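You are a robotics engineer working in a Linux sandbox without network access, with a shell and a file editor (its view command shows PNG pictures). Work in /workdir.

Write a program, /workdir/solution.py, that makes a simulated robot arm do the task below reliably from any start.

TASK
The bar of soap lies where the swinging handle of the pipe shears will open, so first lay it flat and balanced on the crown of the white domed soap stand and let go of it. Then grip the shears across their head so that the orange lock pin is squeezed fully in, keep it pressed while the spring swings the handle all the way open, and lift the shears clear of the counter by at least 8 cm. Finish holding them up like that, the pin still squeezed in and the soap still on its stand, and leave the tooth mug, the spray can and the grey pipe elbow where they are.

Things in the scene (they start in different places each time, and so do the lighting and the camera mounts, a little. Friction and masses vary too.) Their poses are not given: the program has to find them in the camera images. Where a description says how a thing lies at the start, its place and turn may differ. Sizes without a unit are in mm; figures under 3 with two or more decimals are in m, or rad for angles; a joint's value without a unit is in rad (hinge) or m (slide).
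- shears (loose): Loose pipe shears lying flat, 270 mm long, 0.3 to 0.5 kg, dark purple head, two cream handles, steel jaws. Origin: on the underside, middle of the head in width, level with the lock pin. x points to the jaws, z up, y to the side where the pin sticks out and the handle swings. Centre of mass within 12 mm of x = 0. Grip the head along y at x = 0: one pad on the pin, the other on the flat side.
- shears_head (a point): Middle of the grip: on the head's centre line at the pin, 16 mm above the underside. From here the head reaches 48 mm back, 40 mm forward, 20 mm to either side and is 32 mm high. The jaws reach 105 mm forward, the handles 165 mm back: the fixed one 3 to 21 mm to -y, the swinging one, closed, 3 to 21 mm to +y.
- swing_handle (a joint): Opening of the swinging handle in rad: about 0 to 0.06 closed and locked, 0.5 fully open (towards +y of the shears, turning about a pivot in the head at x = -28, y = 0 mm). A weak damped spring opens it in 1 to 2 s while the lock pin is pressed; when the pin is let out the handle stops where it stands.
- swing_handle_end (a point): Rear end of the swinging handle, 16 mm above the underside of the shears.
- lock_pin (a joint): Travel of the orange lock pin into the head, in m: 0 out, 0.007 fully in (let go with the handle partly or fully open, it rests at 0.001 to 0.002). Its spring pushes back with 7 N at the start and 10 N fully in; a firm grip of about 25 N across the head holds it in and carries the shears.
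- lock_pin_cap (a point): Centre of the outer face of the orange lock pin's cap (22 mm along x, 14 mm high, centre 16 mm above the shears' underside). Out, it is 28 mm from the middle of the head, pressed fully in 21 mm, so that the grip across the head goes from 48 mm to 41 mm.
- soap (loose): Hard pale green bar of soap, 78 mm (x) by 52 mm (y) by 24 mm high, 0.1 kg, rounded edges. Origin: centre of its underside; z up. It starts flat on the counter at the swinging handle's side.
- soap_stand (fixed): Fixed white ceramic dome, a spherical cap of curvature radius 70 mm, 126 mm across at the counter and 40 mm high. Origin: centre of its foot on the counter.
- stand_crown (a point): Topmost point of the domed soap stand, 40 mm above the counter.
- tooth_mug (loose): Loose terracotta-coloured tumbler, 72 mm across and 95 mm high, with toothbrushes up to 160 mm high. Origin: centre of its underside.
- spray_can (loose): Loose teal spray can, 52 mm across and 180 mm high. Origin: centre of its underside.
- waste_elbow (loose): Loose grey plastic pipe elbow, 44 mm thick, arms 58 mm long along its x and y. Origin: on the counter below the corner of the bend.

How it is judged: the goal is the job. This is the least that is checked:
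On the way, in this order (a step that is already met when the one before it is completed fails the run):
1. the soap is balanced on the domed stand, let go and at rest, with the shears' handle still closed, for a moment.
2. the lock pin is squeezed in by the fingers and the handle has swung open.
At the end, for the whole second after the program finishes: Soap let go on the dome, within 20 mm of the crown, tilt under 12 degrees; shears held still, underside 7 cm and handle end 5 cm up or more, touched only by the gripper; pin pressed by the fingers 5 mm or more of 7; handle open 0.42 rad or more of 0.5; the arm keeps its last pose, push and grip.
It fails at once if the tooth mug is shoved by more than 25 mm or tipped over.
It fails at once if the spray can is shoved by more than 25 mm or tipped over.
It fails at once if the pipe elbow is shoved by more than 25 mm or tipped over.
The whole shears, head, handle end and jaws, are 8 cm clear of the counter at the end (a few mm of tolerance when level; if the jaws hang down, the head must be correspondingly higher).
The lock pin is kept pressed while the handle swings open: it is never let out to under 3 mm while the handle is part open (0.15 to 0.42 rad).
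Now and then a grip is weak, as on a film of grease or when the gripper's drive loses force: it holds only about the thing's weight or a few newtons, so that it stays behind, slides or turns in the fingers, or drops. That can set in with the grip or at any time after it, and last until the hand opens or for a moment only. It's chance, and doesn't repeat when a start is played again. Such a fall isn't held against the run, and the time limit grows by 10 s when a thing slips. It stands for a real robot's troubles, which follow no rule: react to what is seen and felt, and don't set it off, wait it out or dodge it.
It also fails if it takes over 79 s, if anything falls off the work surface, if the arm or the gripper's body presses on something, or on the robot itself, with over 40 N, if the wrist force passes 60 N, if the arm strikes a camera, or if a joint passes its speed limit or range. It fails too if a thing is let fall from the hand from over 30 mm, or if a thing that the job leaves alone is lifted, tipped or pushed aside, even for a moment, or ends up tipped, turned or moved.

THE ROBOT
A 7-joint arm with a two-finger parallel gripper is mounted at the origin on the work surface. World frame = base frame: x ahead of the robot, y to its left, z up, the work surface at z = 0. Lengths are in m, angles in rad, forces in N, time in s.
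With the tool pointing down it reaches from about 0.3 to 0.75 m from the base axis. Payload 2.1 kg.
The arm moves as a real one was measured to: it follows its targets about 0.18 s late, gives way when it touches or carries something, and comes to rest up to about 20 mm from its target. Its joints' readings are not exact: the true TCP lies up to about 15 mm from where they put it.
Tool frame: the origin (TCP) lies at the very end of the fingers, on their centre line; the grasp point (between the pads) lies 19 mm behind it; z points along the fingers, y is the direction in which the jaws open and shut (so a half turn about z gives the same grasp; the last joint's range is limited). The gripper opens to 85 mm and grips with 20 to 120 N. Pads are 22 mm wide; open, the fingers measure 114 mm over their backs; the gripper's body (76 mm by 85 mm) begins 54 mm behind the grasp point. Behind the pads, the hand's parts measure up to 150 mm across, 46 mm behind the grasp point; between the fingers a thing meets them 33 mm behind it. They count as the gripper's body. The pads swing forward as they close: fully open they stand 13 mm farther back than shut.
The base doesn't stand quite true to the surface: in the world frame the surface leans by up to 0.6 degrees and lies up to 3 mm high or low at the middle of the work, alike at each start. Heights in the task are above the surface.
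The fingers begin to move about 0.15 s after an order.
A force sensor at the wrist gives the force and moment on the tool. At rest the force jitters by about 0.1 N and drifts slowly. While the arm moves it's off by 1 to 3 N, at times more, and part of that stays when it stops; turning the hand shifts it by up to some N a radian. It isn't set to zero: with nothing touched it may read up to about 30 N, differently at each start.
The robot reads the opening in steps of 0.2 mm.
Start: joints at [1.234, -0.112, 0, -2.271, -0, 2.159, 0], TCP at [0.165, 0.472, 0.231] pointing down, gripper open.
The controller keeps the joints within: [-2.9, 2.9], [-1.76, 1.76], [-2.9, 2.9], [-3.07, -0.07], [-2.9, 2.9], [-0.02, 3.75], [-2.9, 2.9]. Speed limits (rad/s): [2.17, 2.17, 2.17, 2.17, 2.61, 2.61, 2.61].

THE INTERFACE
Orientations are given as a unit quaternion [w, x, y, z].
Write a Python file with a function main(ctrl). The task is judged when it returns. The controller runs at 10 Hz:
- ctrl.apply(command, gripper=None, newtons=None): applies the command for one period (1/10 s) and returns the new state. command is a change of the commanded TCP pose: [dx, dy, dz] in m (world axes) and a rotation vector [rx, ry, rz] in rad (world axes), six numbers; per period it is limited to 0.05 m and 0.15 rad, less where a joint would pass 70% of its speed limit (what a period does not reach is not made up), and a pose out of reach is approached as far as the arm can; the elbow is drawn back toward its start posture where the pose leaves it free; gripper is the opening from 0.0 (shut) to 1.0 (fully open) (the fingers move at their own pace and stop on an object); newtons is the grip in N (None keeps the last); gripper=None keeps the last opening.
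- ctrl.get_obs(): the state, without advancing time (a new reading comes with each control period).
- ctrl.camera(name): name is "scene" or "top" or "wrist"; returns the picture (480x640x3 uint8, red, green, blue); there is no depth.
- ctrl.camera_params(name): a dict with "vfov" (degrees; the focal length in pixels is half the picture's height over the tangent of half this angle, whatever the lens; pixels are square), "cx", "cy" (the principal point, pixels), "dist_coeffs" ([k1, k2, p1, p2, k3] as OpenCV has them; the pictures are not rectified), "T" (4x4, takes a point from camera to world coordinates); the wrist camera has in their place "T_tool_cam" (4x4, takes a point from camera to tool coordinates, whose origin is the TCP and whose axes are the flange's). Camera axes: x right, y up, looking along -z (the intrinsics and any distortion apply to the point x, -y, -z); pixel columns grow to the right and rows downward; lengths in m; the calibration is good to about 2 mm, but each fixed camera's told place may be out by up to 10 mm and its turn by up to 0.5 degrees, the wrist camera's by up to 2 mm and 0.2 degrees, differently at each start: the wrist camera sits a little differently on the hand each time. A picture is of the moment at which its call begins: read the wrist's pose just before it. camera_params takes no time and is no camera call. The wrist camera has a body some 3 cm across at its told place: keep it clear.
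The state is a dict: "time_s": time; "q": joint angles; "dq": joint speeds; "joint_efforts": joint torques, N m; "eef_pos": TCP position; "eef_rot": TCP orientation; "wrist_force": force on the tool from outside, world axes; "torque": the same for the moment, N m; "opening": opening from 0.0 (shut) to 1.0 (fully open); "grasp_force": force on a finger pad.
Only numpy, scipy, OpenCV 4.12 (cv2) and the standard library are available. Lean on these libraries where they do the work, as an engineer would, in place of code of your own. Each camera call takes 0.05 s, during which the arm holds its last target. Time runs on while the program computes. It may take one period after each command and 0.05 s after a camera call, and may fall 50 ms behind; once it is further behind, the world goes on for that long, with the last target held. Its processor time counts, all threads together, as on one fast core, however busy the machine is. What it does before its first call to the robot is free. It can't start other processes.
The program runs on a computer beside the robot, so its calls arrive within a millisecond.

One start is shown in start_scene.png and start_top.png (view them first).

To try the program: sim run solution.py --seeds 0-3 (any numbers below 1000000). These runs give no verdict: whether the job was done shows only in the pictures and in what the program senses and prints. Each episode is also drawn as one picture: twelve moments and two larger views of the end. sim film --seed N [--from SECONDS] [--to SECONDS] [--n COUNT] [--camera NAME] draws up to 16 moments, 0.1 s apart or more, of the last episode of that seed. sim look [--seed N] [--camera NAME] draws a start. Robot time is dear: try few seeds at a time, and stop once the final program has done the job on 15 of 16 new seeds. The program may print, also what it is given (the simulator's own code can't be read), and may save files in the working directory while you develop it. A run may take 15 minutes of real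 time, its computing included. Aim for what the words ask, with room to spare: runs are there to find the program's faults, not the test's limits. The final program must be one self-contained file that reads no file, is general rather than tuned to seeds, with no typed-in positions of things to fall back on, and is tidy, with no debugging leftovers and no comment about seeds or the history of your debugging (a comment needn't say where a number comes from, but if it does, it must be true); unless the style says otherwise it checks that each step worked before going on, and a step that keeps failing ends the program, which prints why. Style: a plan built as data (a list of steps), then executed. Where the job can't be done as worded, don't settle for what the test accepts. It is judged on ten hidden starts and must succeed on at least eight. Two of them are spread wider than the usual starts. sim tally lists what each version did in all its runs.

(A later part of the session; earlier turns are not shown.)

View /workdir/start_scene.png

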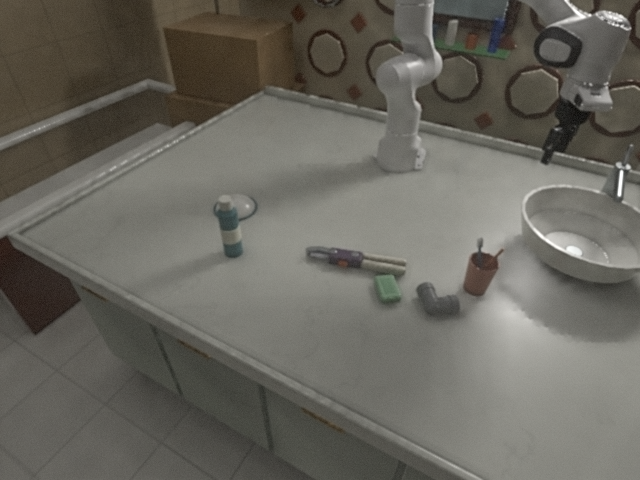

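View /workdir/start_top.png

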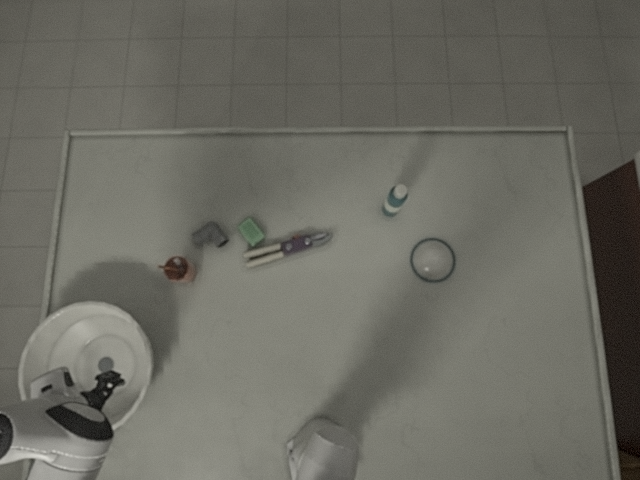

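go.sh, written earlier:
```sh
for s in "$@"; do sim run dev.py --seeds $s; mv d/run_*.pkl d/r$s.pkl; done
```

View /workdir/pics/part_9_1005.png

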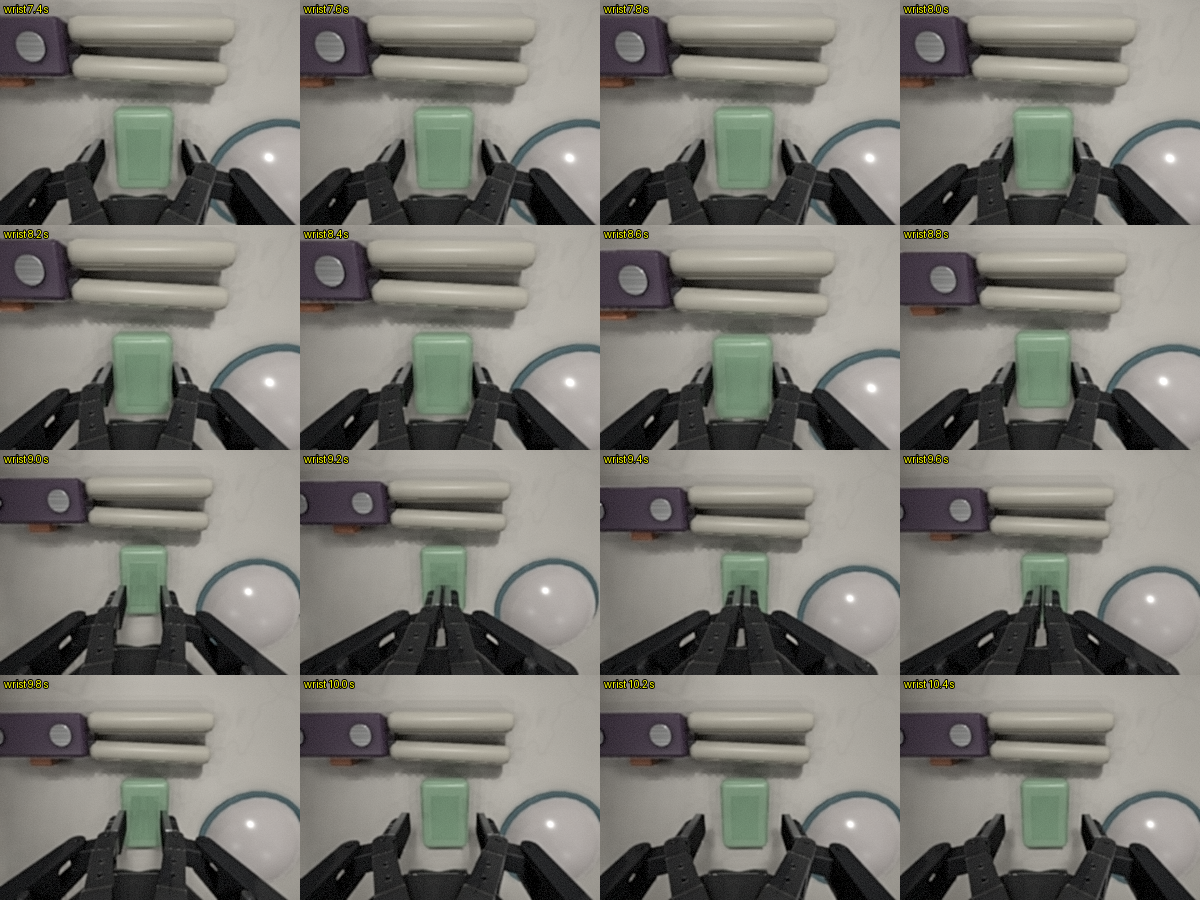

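```bash
cd /workdir && sim run solution.py --seeds 1008-1011
```

```text
seed 1008: ran (35.75 s, 0.1 s of it while the program computed)
  peaks (forces smoothed over 0.04 s; joint_speed as a share of its limit): {'wrist_N': 10.63, 'joint_speed': 0.33}
  printed:
      0.0 s  survey the counter
      0.0 s  refine the map
      3.4 s  grip the soap
      pitch 0 and roll 0 degrees, 30 mm clear of the shears
      9.3 s  lift the soap
     10.8 s  carry the soap
     14.2 s  set the soap down
     17.7 s  let go of the soap
     19.2 s  check its balance
      0.5 mm from the crown, tilted 2 degrees
     20.3 s  look at the shears
     23.6 s  squeeze the pin
      pitch 0 and roll 0 degrees, 41 mm clear of the toothbrushes
     29.4 s  let the handle swing
      handle open 0.48 rad
     31.1 s  lift the shears
     33.2 s  check the hold
      119 mm up, handle open 0.49 rad, fingers 38.9 mm apart
     34.5 s  done
seed 1009: ran (34.48 s, 0.07 s of it while the program computed)
  peaks (forces smoothed over 0.04 s; joint_speed as a share of its limit): {'wrist_N': 11.94, 'joint_speed': 0.29}
  printed:
      0.0 s  survey the counter
      0.0 s  refine the map
      3.1 s  grip the soap
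      pitch 0 and roll 0 degrees, 42 mm clear of the shears
      8.7 s  lift the soap
     10.1 s  carry the soap
     12.8 s  set the soap down
     16.4 s  let go of the soap
     17.9 s  check its balance
      0.7 mm from the crown, tilted 3 degrees
     19.0 s  look at the shears
     22.6 s  squeeze the pin
      pitch 0 and roll 0 degrees, 159 mm clear of the spray can
     28.4 s  let the handle swing
      handle open 0.49 rad
     29.8 s  lift the shears
     32.0 s  check the hold
      119 mm up, handle open 0.50 rad, fingers 38.7 mm apart
     33.2 s  done
seed 1010: ran (33.94 s, 0.09 s of it while the program computed)
  peaks (forces smoothed over 0.04 s; joint_speed as a share of its limit): {'wrist_N': 10.63, 'joint_speed': 0.23}
  printed:
      0.0 s  survey the counter
      0.0 s  refine the map
      2.8 s  grip the soap
      pitch 0 and roll 0 degrees, 42 mm clear of the shears
      8.4 s  lift the soap
      9.8 s  carry the soap
     11.9 s  set the soap down
     15.6 s  let go of the soap
     17.1 s  check its balance
      0.7 mm from the crown, tilted 3 degrees
     18.2 s  look at the shears
     21.8 s  squeeze the pin
      pitch 0 and roll 0 degrees, 138 mm clear of the spray can
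     27.5 s  let the handle swing
      handle open 0.50 rad
     29.3 s  lift the shears
     31.4 s  check the hold
      120 mm up, handle open 0.50 rad, fingers 38.9 mm apart
     32.6 s  done
seed 1011: ran (59.18 s, 0.08 s of it while the program computed)
  peaks (forces smoothed over 0.04 s; joint_speed as a share of its limit): {'wrist_N': 12.78, 'joint_speed': 0.54}
  printed:
      0.0 s  survey the counter
      0.0 s  refine the map
      3.0 s  grip the soap
      pitch -10 and roll 0 degrees, 16 mm clear of the pipe elbow
      8.8 s  lift the soap
      failed: the fingers are 42 mm apart, not on the soap
      9.6 s  find the soap again
     13.5 s  grip the soap
      pitch 0 and roll 0 degrees, 12 mm clear of the pipe elbow
     19.1 s  lift the soap
     20.5 s  carry the soap
     24.0 s  set the soap down
     28.8 s  let go of the soap
     30.4 s  check its balance
      2.1 mm from the crown, tilted 4 degrees
     31.4 s  look at the shears
     35.4 s  squeeze the pin
      pitch 0 and roll 0 degrees, 131 mm clear of the pipe elbow
     41.2 s  let the handle swing
      handle open 0.48 rad
      failed: the pin is 1.5 mm short of fully in
     42.9 s  find the shears again
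      handle open 0.49 rad
     47.1 s  look at the shears
     48.0 s  squeeze the pin
      pitch 0 and roll 0 degrees, 131 mm clear of the pipe elbow
     53.8 s  let the handle swing
      handle open 0.48 rad
     54.5 s  lift the shears
     56.7 s  check the hold
      117 mm up, handle open 0.48 rad, fingers 38.9 mm apart
     57.9 s  done
seed 1008 drawn, picture: /workdir/pics/film_34_1008.png
seed 1009 drawn, picture: /workdir/pics/film_34_1009.png
seed 1010 drawn, picture: /workdir/pics/film_34_1010.png
seed 1011 drawn, picture: /workdir/pics/film_34_1011.png
4 run
```

View /workdir/pics/film_34_1008.png

View /workdir/pics/film_34_1009.png

View /workdir/pics/film_34_1010.png

View /workdir/pics/film_34_1011.png

```bash
cd /workdir && sim film --seed 1011 --from 7.4 --to 10.4 --n 16 --camera wrist; sim film --seed 1011 --from 40.2 --to 46.2 --n 16 --camera wrist
```

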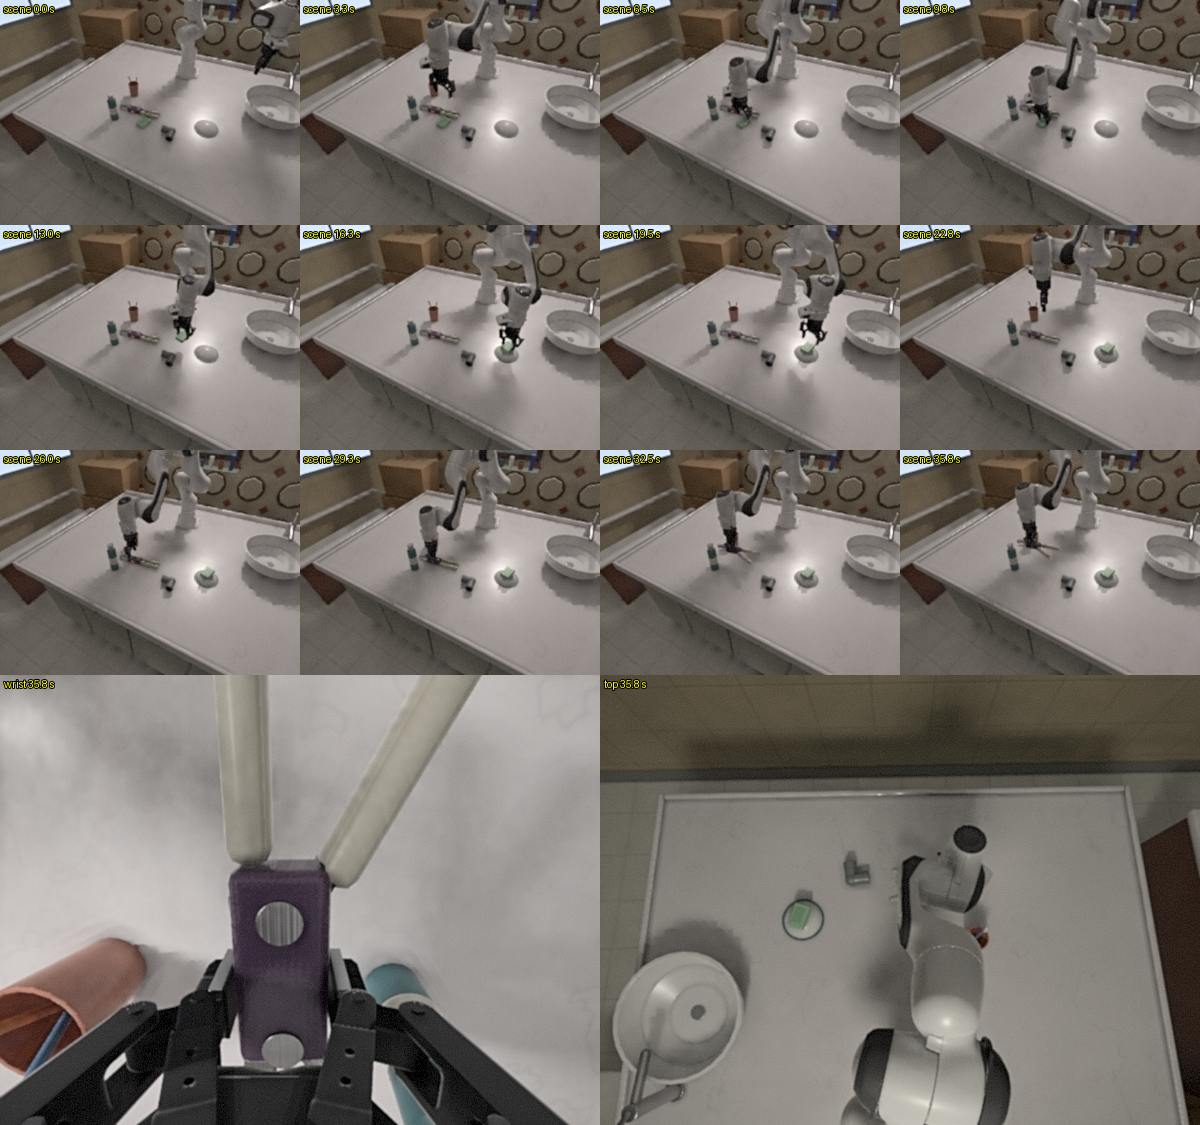

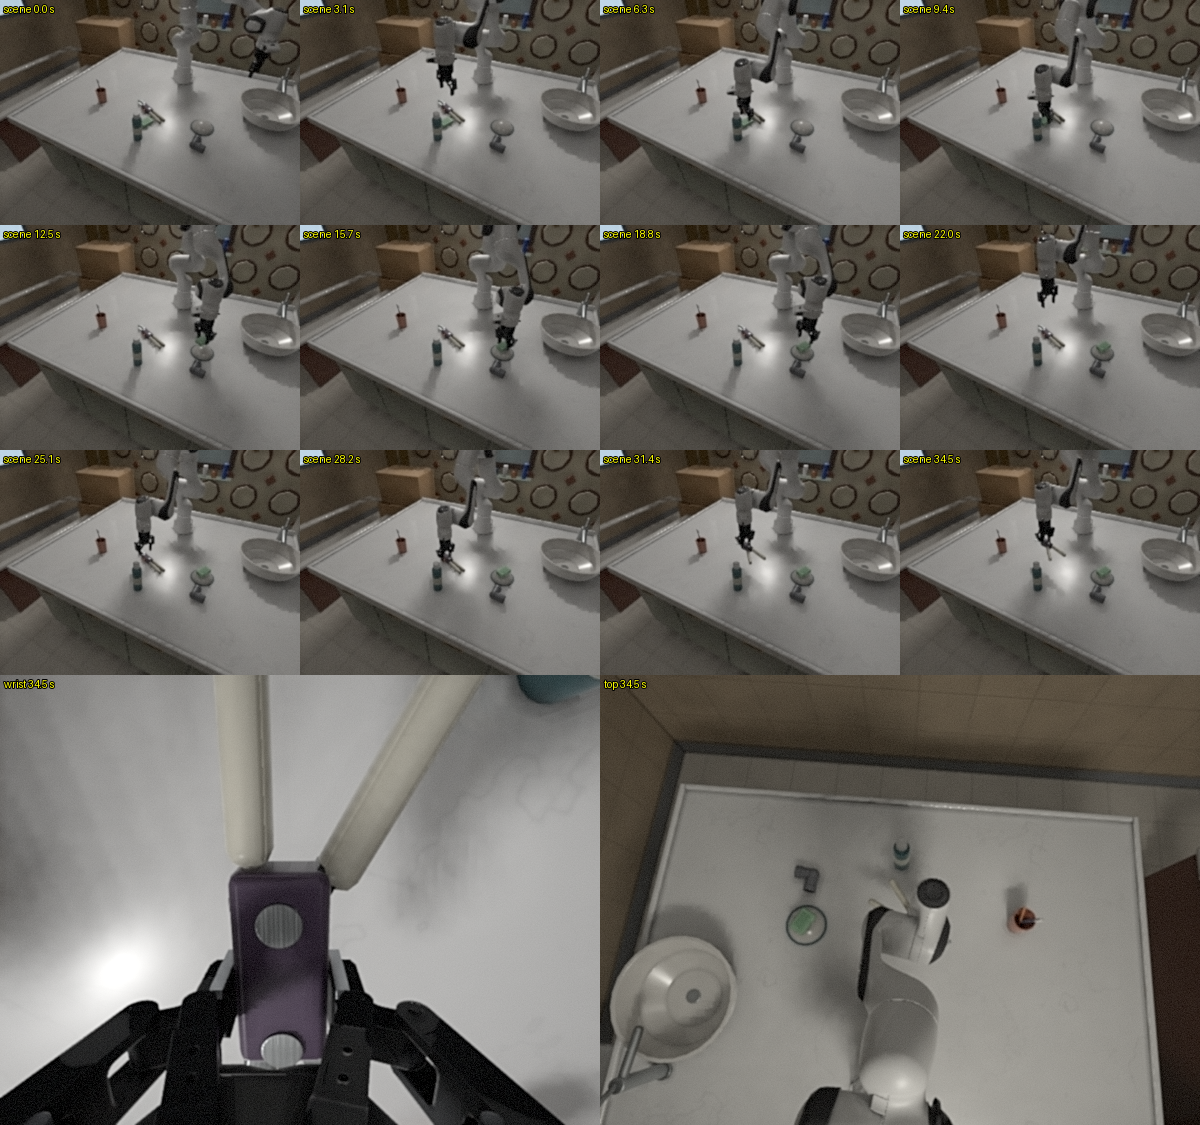

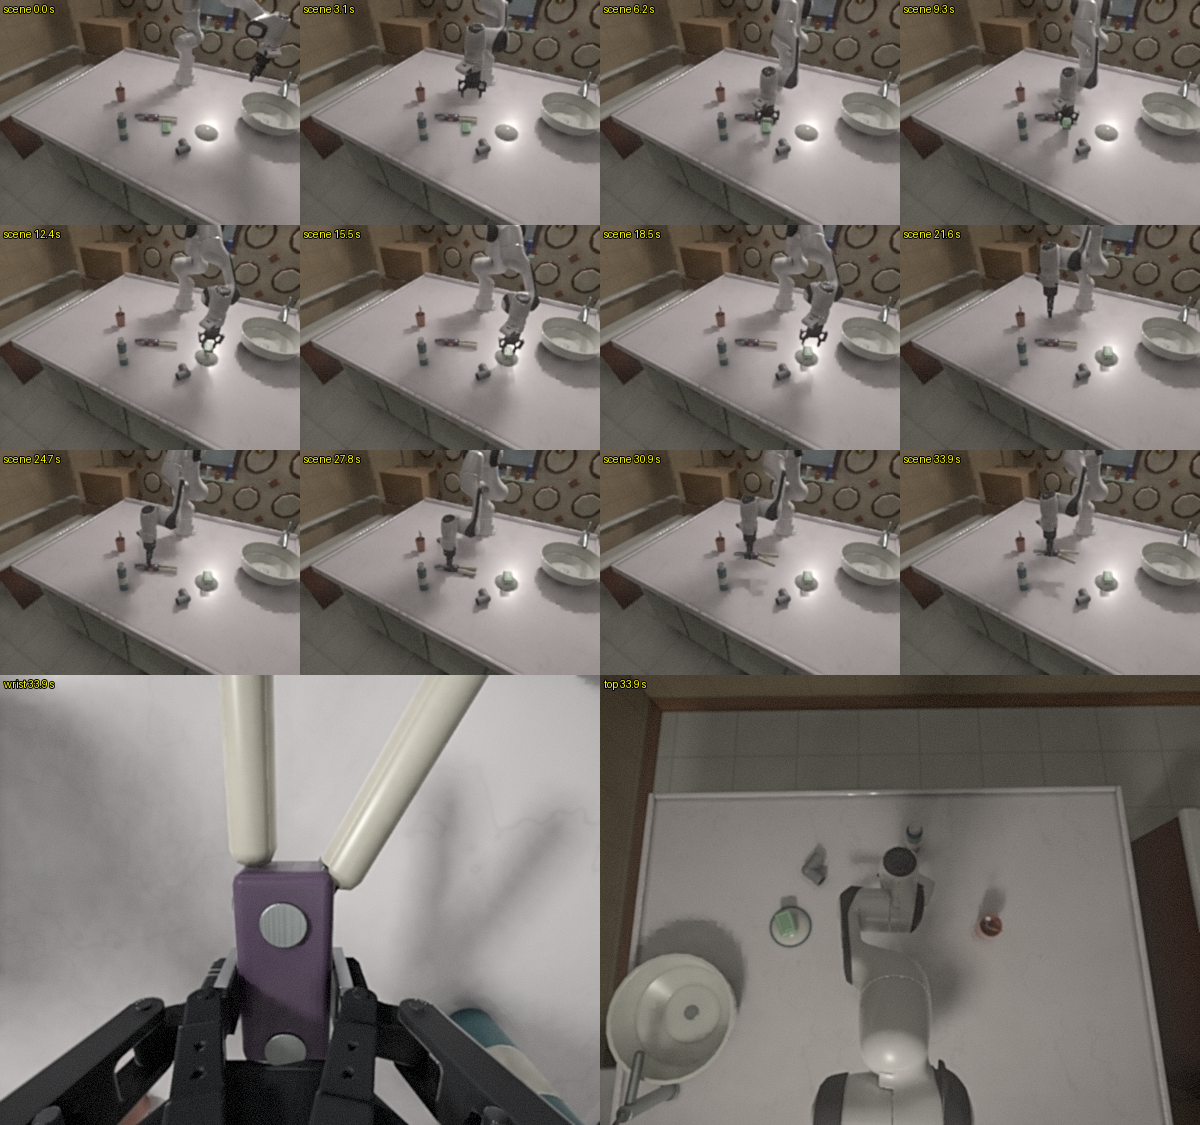

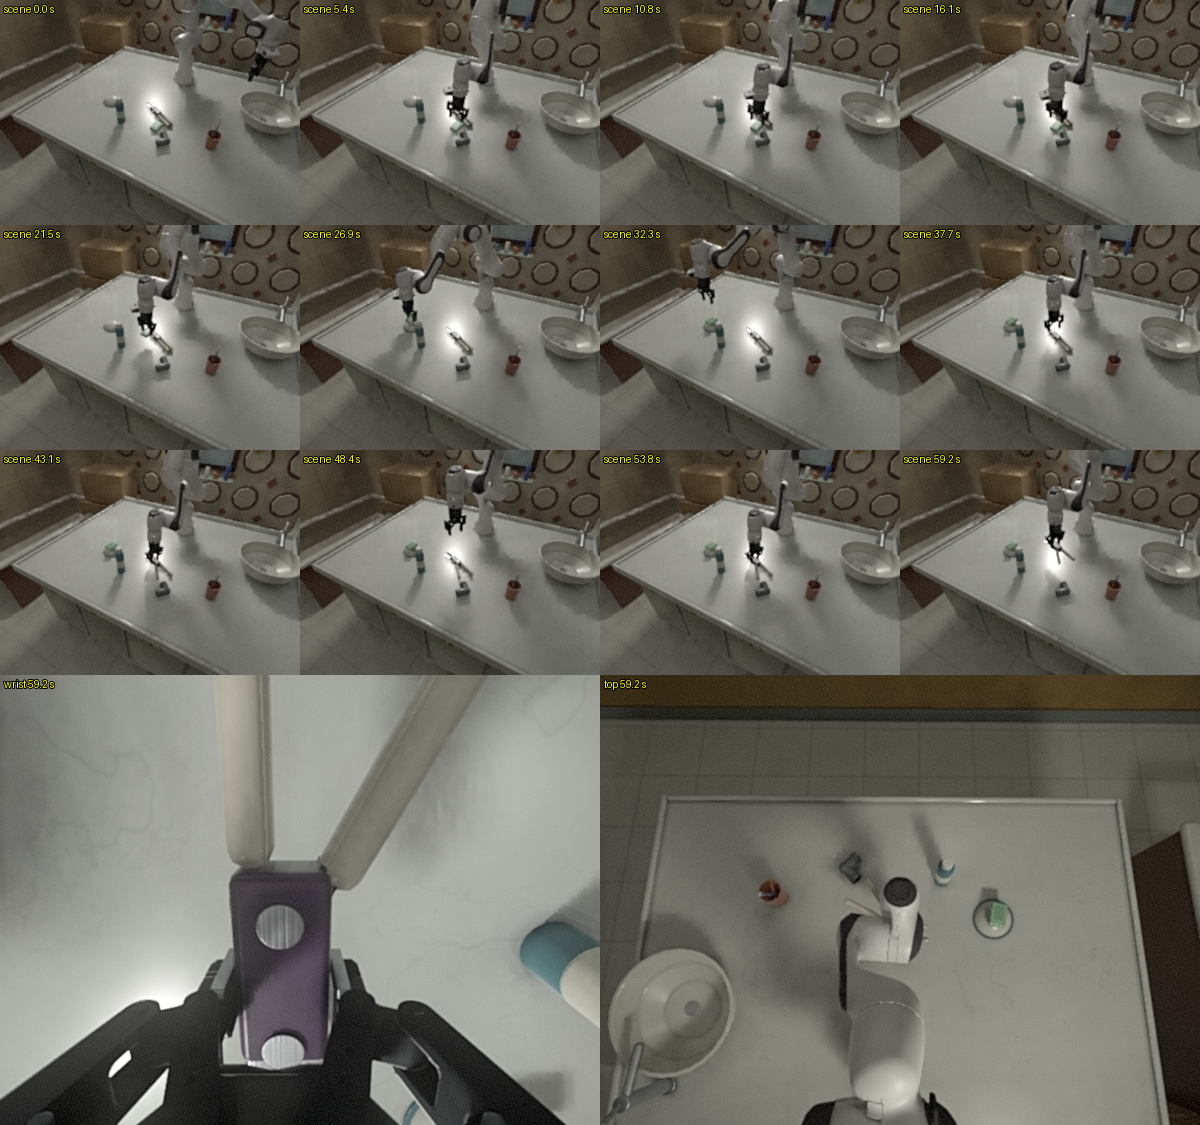

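```text
picture: /workdir/pics/part_10_1011.png
picture: /workdir/pics/part_11_1011.png
```

View /workdir/pics/part_10_1011.png

View /workdir/pics/part_11_1011.png

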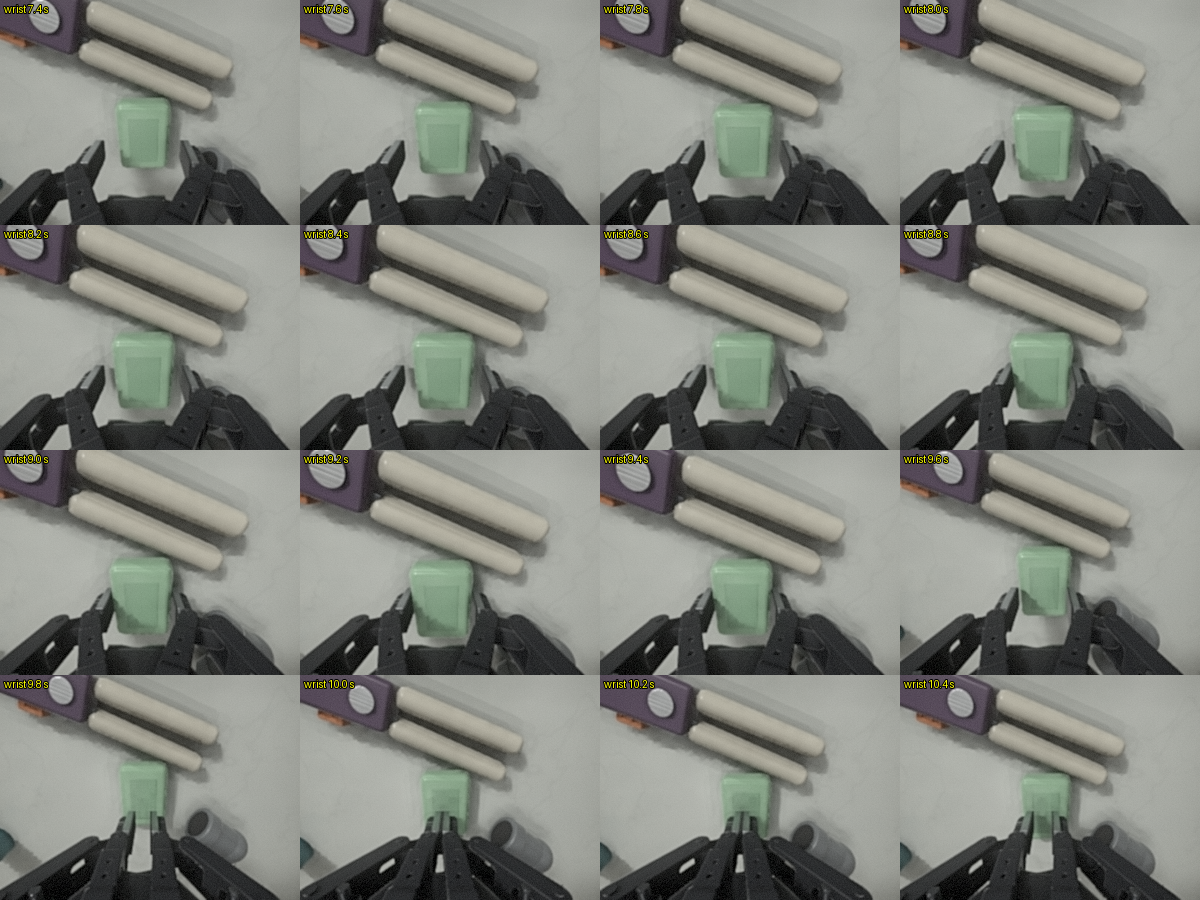

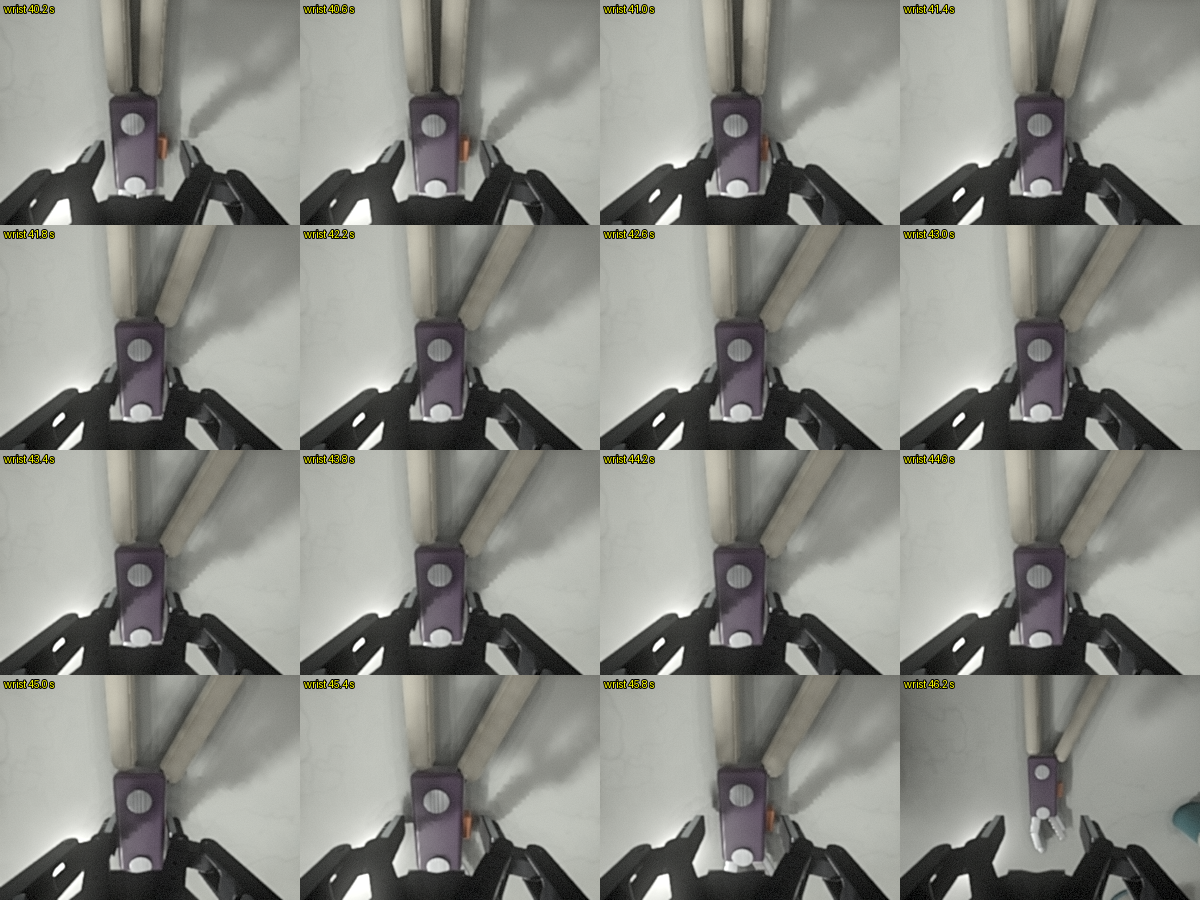

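```bash
cd /workdir && sim run solution.py --seeds 1012-1015
```

```text
seed 1012: ran (34.83 s, 0.08 s of it while the program computed)
  peaks (forces smoothed over 0.04 s; joint_speed as a share of its limit): {'wrist_N': 10.54, 'joint_speed': 0.35}
  printed:
      0.0 s  survey the counter
      0.0 s  refine the map
      3.3 s  grip the soap
      pitch -10 and roll 0 degrees, 25 mm clear of the shears
      9.2 s  lift the soap
     10.6 s  carry the soap
     13.3 s  set the soap down
     16.7 s  let go of the soap
     18.2 s  check its balance
      1.4 mm from the crown, tilted 3 degrees
     19.3 s  look at the shears
     22.7 s  squeeze the pin
      pitch 0 and roll 0 degrees, 82 mm clear of the spray can
     28.4 s  let the handle swing
      handle open 0.49 rad
     30.2 s  lift the shears
     32.3 s  check the hold
      120 mm up, handle open 0.49 rad, fingers 38.7 mm apart
     33.5 s  done
seed 1013: ran (35.03 s, 0.08 s of it while the program computed)
  peaks (forces smoothed over 0.04 s; joint_speed as a share of its limit): {'wrist_N': 11.33, 'joint_speed': 0.54}
  printed:
      0.0 s  survey the counter
      0.0 s  refine the map
      3.3 s  grip the soap
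      pitch -10 and roll 0 degrees, 28 mm clear of the shears
      9.2 s  lift the soap
     10.7 s  carry the soap
     13.5 s  set the soap down
     16.6 s  let go of the soap
     18.1 s  check its balance
      1.8 mm from the crown, tilted 5 degrees
     19.2 s  look at the shears
     22.8 s  squeeze the pin
      pitch 0 and roll 0 degrees, 104 mm clear of the spray can
     28.6 s  let the handle swing
      handle open 0.49 rad
     30.4 s  lift the shears
     32.5 s  check the hold
      118 mm up, handle open 0.49 rad, fingers 38.7 mm apart
     33.7 s  done
seed 1014: ran (33.82 s, 0.07 s of it while the program computed)
  peaks (forces smoothed over 0.04 s; joint_speed as a share of its limit): {'wrist_N': 11.67, 'joint_speed': 0.27}
  printed:
      0.0 s  survey the counter
      0.0 s  refine the map
      2.7 s  grip the soap
      pitch 0 and roll 0 degrees, 32 mm clear of the shears
      8.4 s  lift the soap
      9.8 s  carry the soap
     11.9 s  set the soap down
     15.3 s  let go of the soap
     16.8 s  check its balance
      1.1 mm from the crown, tilted 2 degrees
     17.9 s  look at the shears
     21.6 s  squeeze the pin
      pitch 0 and roll 0 degrees, 91 mm clear of the spray can
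     27.4 s  let the handle swing
      handle open 0.49 rad
     29.2 s  lift the shears
     31.3 s  check the hold
      118 mm up, handle open 0.50 rad, fingers 38.7 mm apart
     32.5 s  done
seed 1015: ran (47.29 s, 0.09 s of it while the program computed)
  peaks (forces smoothed over 0.04 s; joint_speed as a share of its limit): {'wrist_N': 10.01, 'joint_speed': 0.32}
  printed:
      0.0 s  survey the counter
      0.0 s  refine the map
      3.0 s  grip the soap
      pitch 0 and roll 0 degrees, 31 mm clear of the shears
      8.6 s  lift the soap
     10.0 s  carry the soap
     12.3 s  set the soap down
     16.4 s  let go of the soap
     17.9 s  check its balance
      0.1 mm from the crown, tilted 2 degrees
     19.0 s  look at the shears
     22.8 s  squeeze the pin
      pitch -30 and roll 0 degrees, 20 mm clear of the spray can
     29.7 s  let the handle swing
      failed: the handle stays at 0.41 rad
     32.9 s  free the handle
     35.3 s  let the handle swing
      failed: the handle stays at 0.42 rad
     38.4 s  free the handle
     39.1 s  let the handle swing
      failed: the handle stays at 0.42 rad
     42.2 s  free the handle
     42.8 s  let the handle swing
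      failed: the handle stays at 0.41 rad
    Giving up: 'let the handle swing' failed 4 times: the handle stays at 0.41 rad.
seed 1012 drawn, picture: /workdir/pics/film_38_1012.png
seed 1013 drawn, picture: /workdir/pics/film_38_1013.png
seed 1014 drawn, picture: /workdir/pics/film_38_1014.png
seed 1015 drawn, picture: /workdir/pics/film_38_1015.png
4 run
```

View /workdir/pics/film_38_1015.png

View /workdir/pics/film_38_1012.png

View /workdir/pics/film_38_1013.png

View /workdir/pics/film_38_1014.png

```bash
cd /workdir && cat rep.py; ls -la d/r*.pkl; sim film --seed 1015 --from 27 --to 36 --n 16 --camera wrist
```

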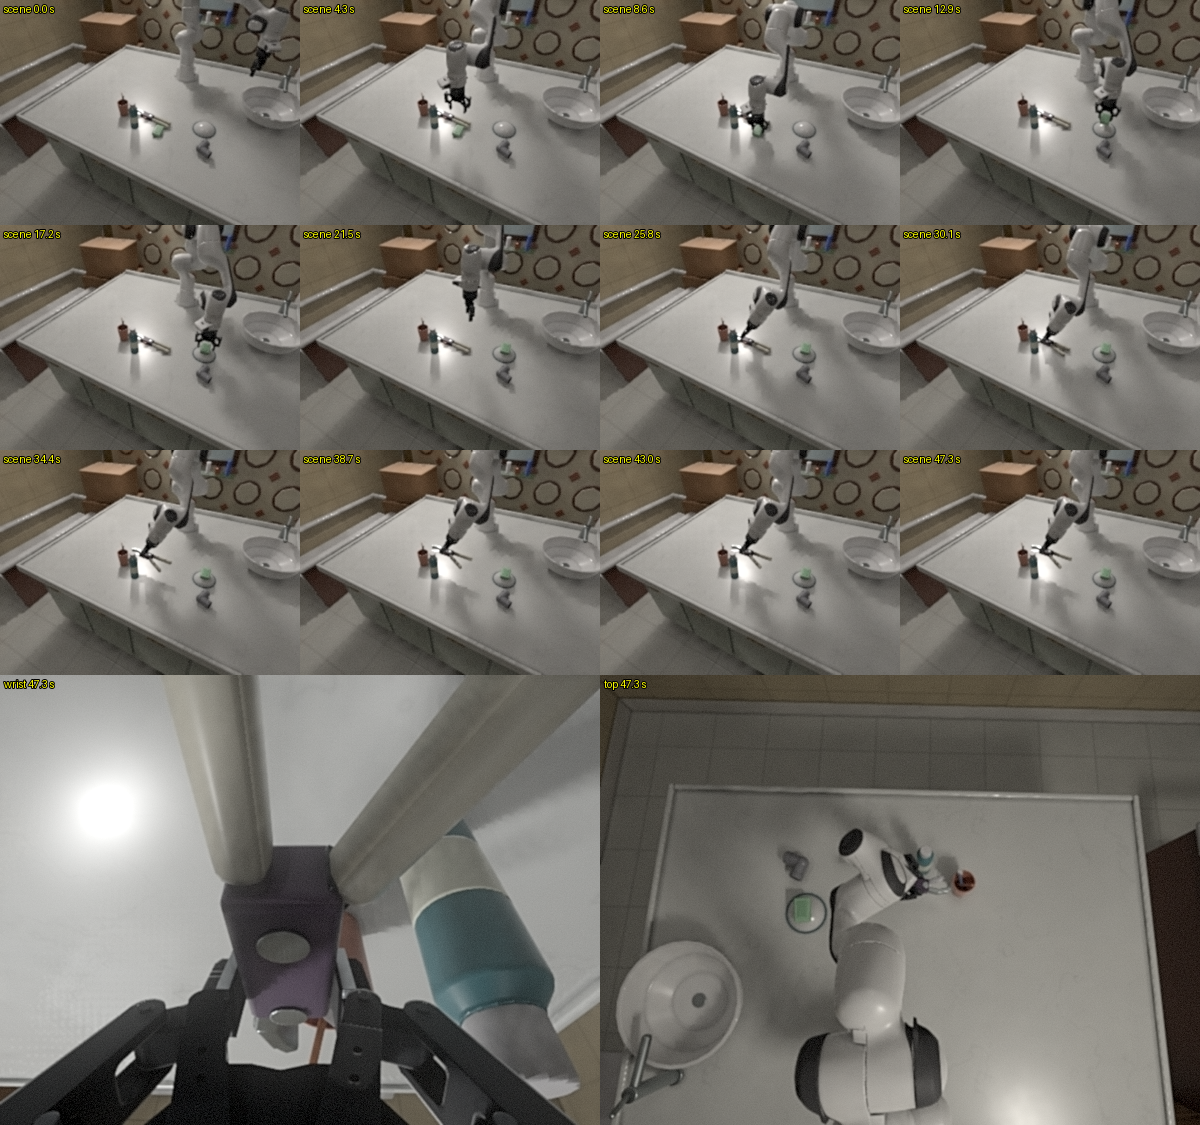

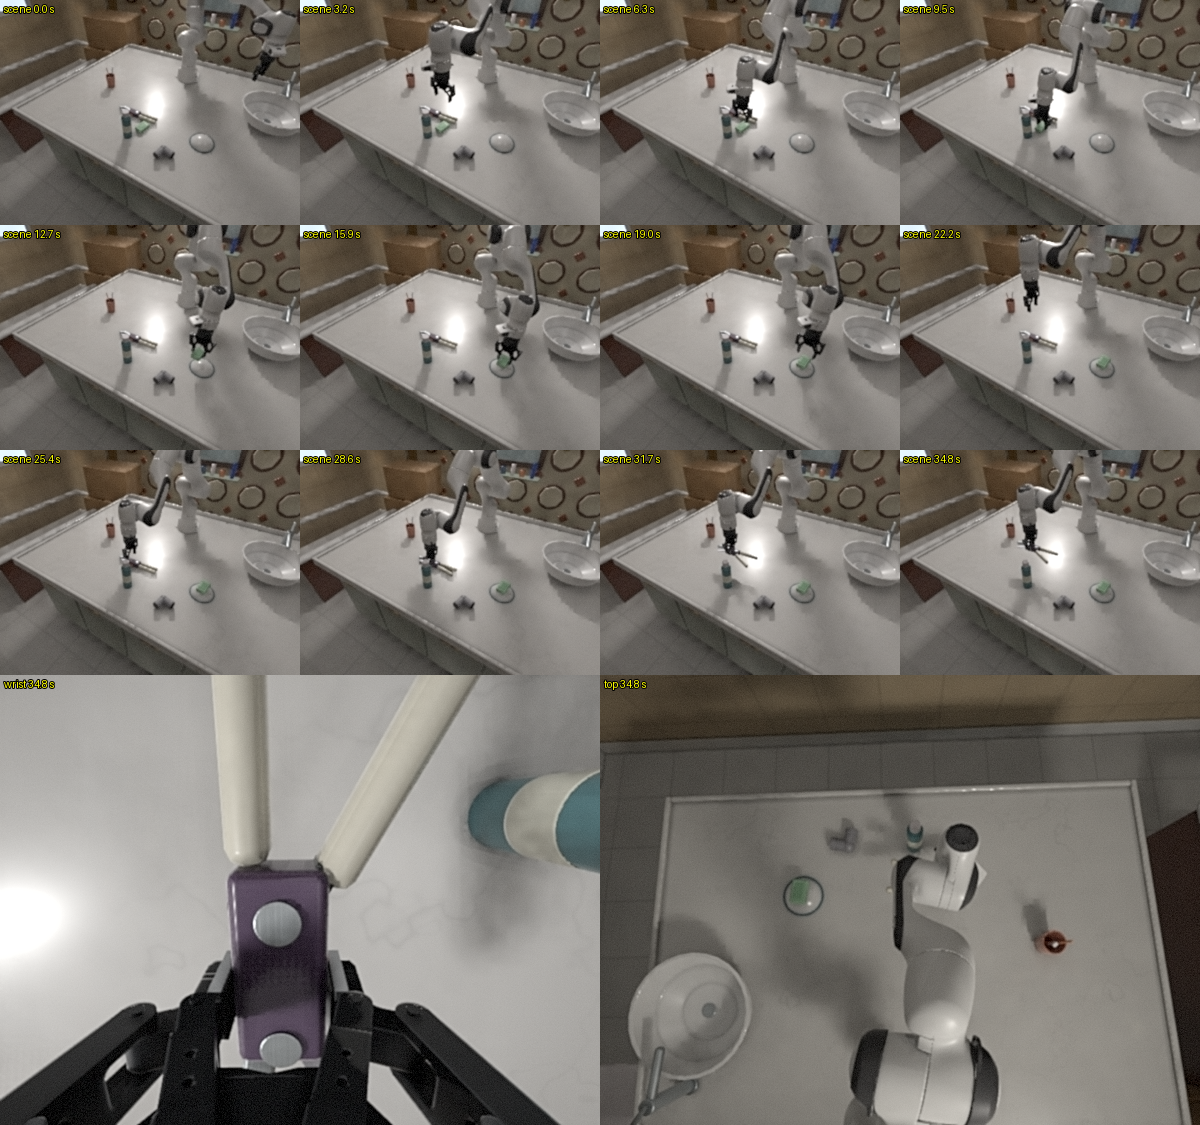

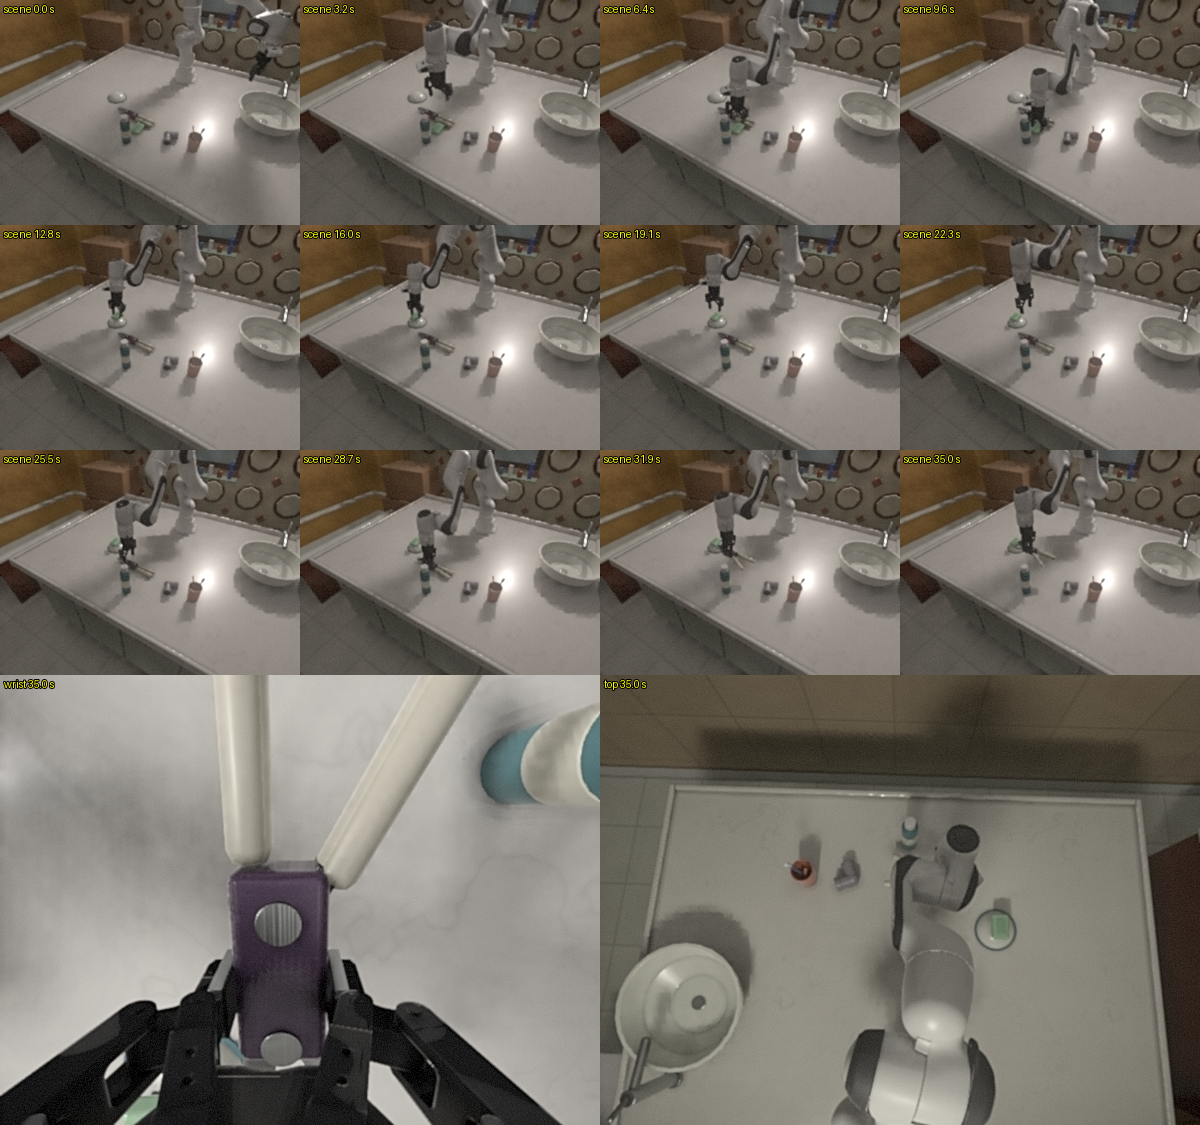

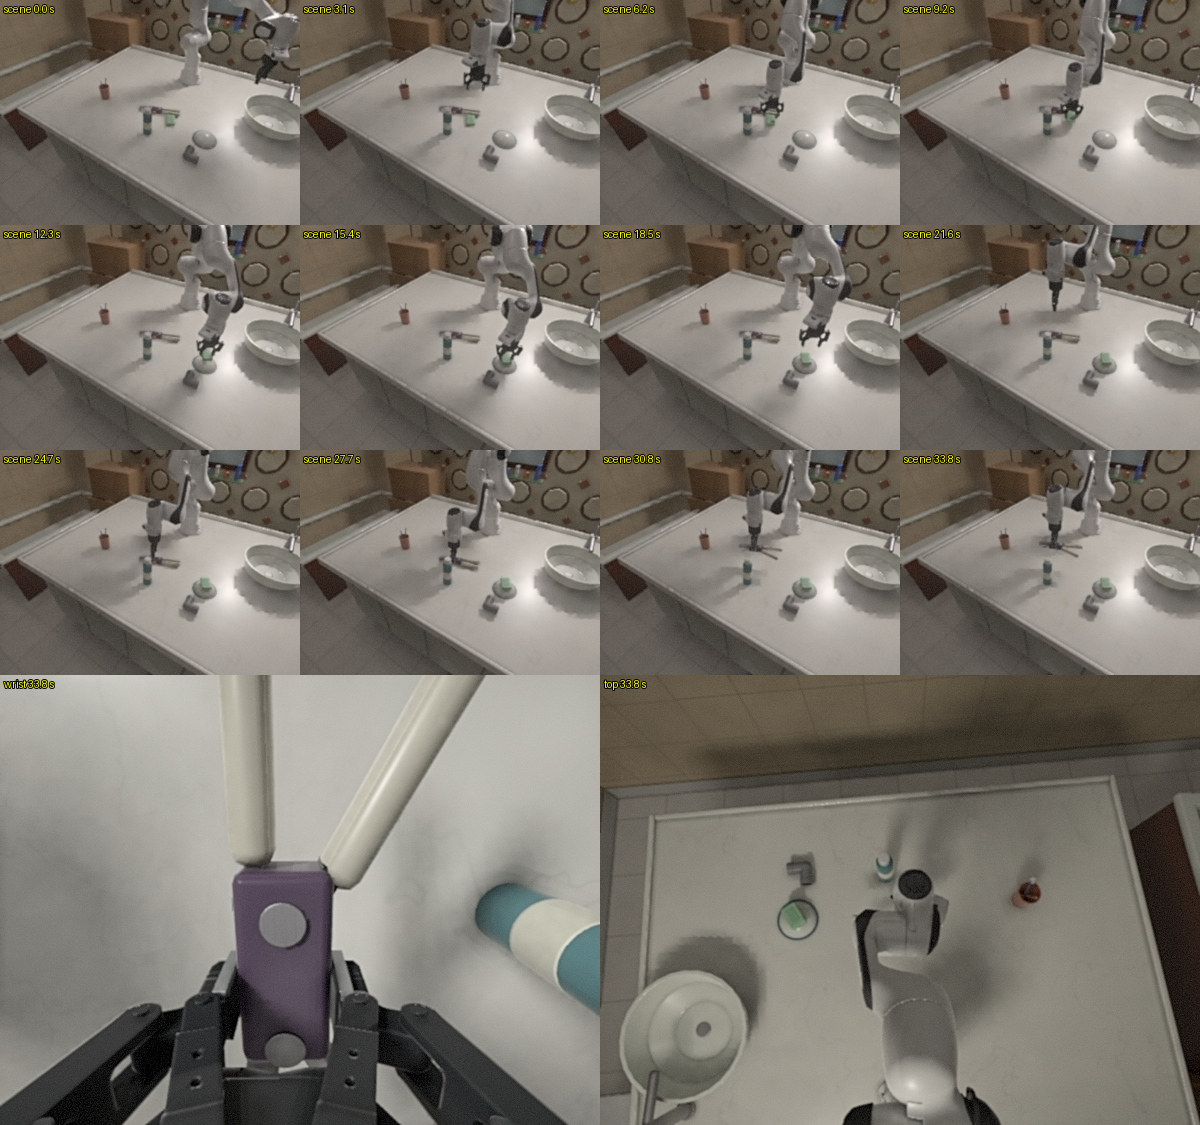

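```text
import pickle,sys,numpy as np
from solution import *
np.set_printoptions(precision=1,suppress=True,linewidth=200)
def load(s): return pickle.load(open(f'd/r{s}.pkl','rb'))
def mk(D,i):
    n,o,pic,w=D['shots'][i];P=D['P'][n]
    if n!='wrist': return View(pic,P,P['T'])
    T=np.eye(4);T[:3,:3]=Rotation.from_quat(o['eef_rot'],scalar_first=True).as_matrix();T[:3,3]=o['eef_pos']
    return View(pic,P,T@P['T_tool_cam'])
-rw-r--r-- 1 agent agent 21434790 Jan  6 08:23 d/r0.pkl
-rw-r--r-- 1 agent agent 27091523 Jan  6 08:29 d/r19.pkl
-rw-r--r-- 1 agent agent 29929126 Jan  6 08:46 d/r2.pkl
-rw-r--r-- 1 agent agent 26215029 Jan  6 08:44 d/r3.pkl
-rw-r--r-- 1 agent agent 19622878 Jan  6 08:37 d/r5.pkl
-rw-r--r-- 1 agent agent 19602954 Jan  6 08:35 d/r61.pkl
-rw-r--r-- 1 agent agent 26274242 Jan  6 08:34 d/r7.pkl
-rw-r--r-- 1 agent agent 20538013 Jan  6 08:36 d/r70.pkl
picture: /workdir/pics/part_12_1015.png
```

View /workdir/pics/part_12_1015.png

```bash
cd /workdir && cp solution.py sol_v16.py && sh go.sh 1015
```

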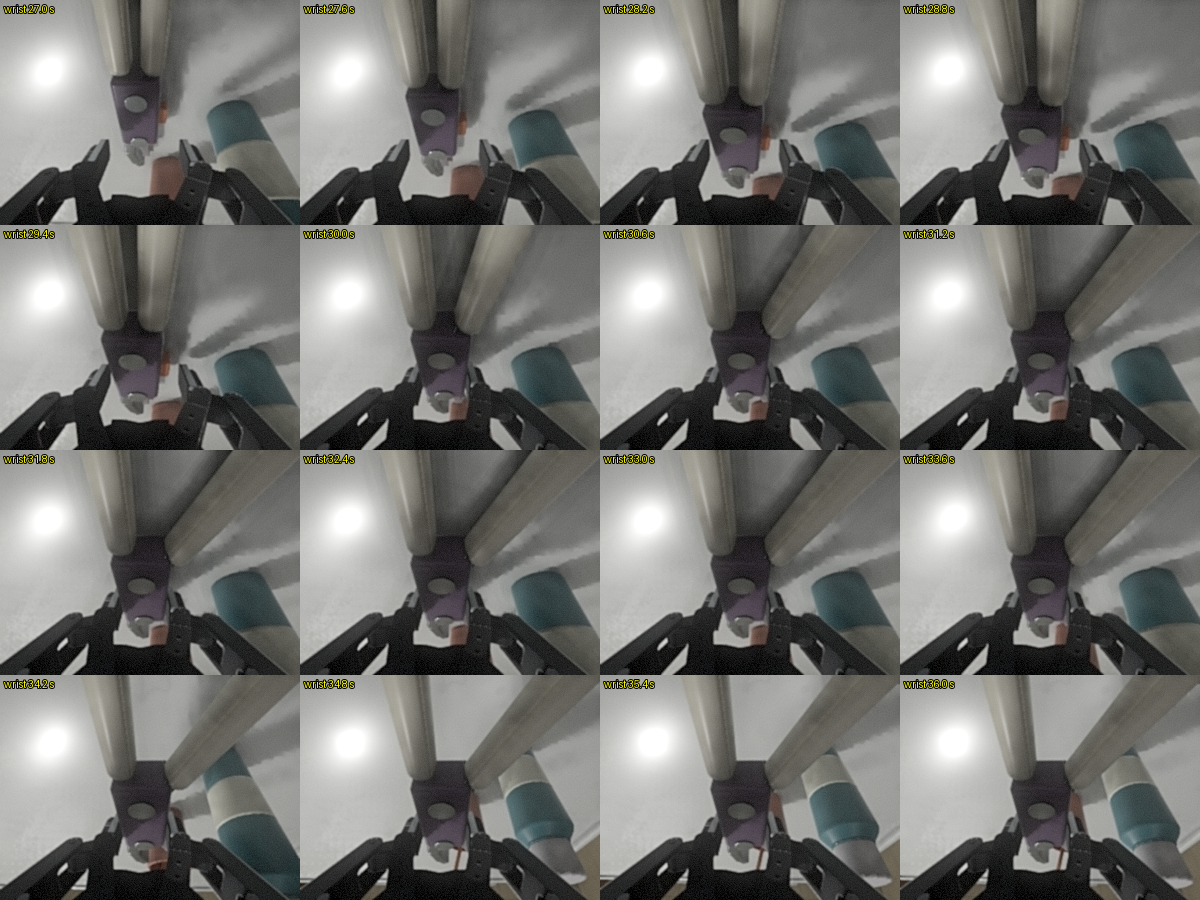

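```text
seed 1015: ran (41.56 s, 0.06 s of it while the program computed)
  peaks (forces smoothed over 0.04 s; joint_speed as a share of its limit): {'wrist_N': 10.04, 'joint_speed': 0.32}
  printed:
      0.0 s  survey the counter
      0.0 s  refine the map
      3.0 s  grip the soap
      pitch 0 and roll 0 degrees, 31 mm clear of the shears
      8.6 s  lift the soap
     10.0 s  carry the soap
     12.3 s  set the soap down
     16.4 s  let go of the soap
     17.9 s  check its balance
      0.2 mm from the crown, tilted 1 degrees
     19.0 s  look at the shears
     22.8 s  squeeze the pin
      pitch -30 and roll 0 degrees, 20 mm clear of the spray can
     29.7 s  let the handle swing
      handle open 0.46 rad
     31.5 s  lift the shears
     33.9 s  check the hold
      117 mm up, handle open -0.05 rad, fingers 38.7 mm apart
      failed: the handle is open only -0.05 rad
     35.0 s  lift the shears
     35.6 s  check the hold
      118 mm up, handle open -0.05 rad, fingers 38.7 mm apart
      failed: the handle is open only -0.05 rad
     36.7 s  lift the shears
     37.3 s  check the hold
      118 mm up, handle open -0.05 rad, fingers 38.7 mm apart
      failed: the handle is open only -0.05 rad
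     38.4 s  lift the shears
     39.0 s  check the hold
      118 mm up, handle open -0.05 rad, fingers 38.7 mm apart
      failed: the handle is open only -0.05 rad
    Giving up: 'check the hold' failed 4 times: the handle is open only -0.05 rad.
seed 1015 drawn, picture: /workdir/pics/film_39_1015.png
1 run
```

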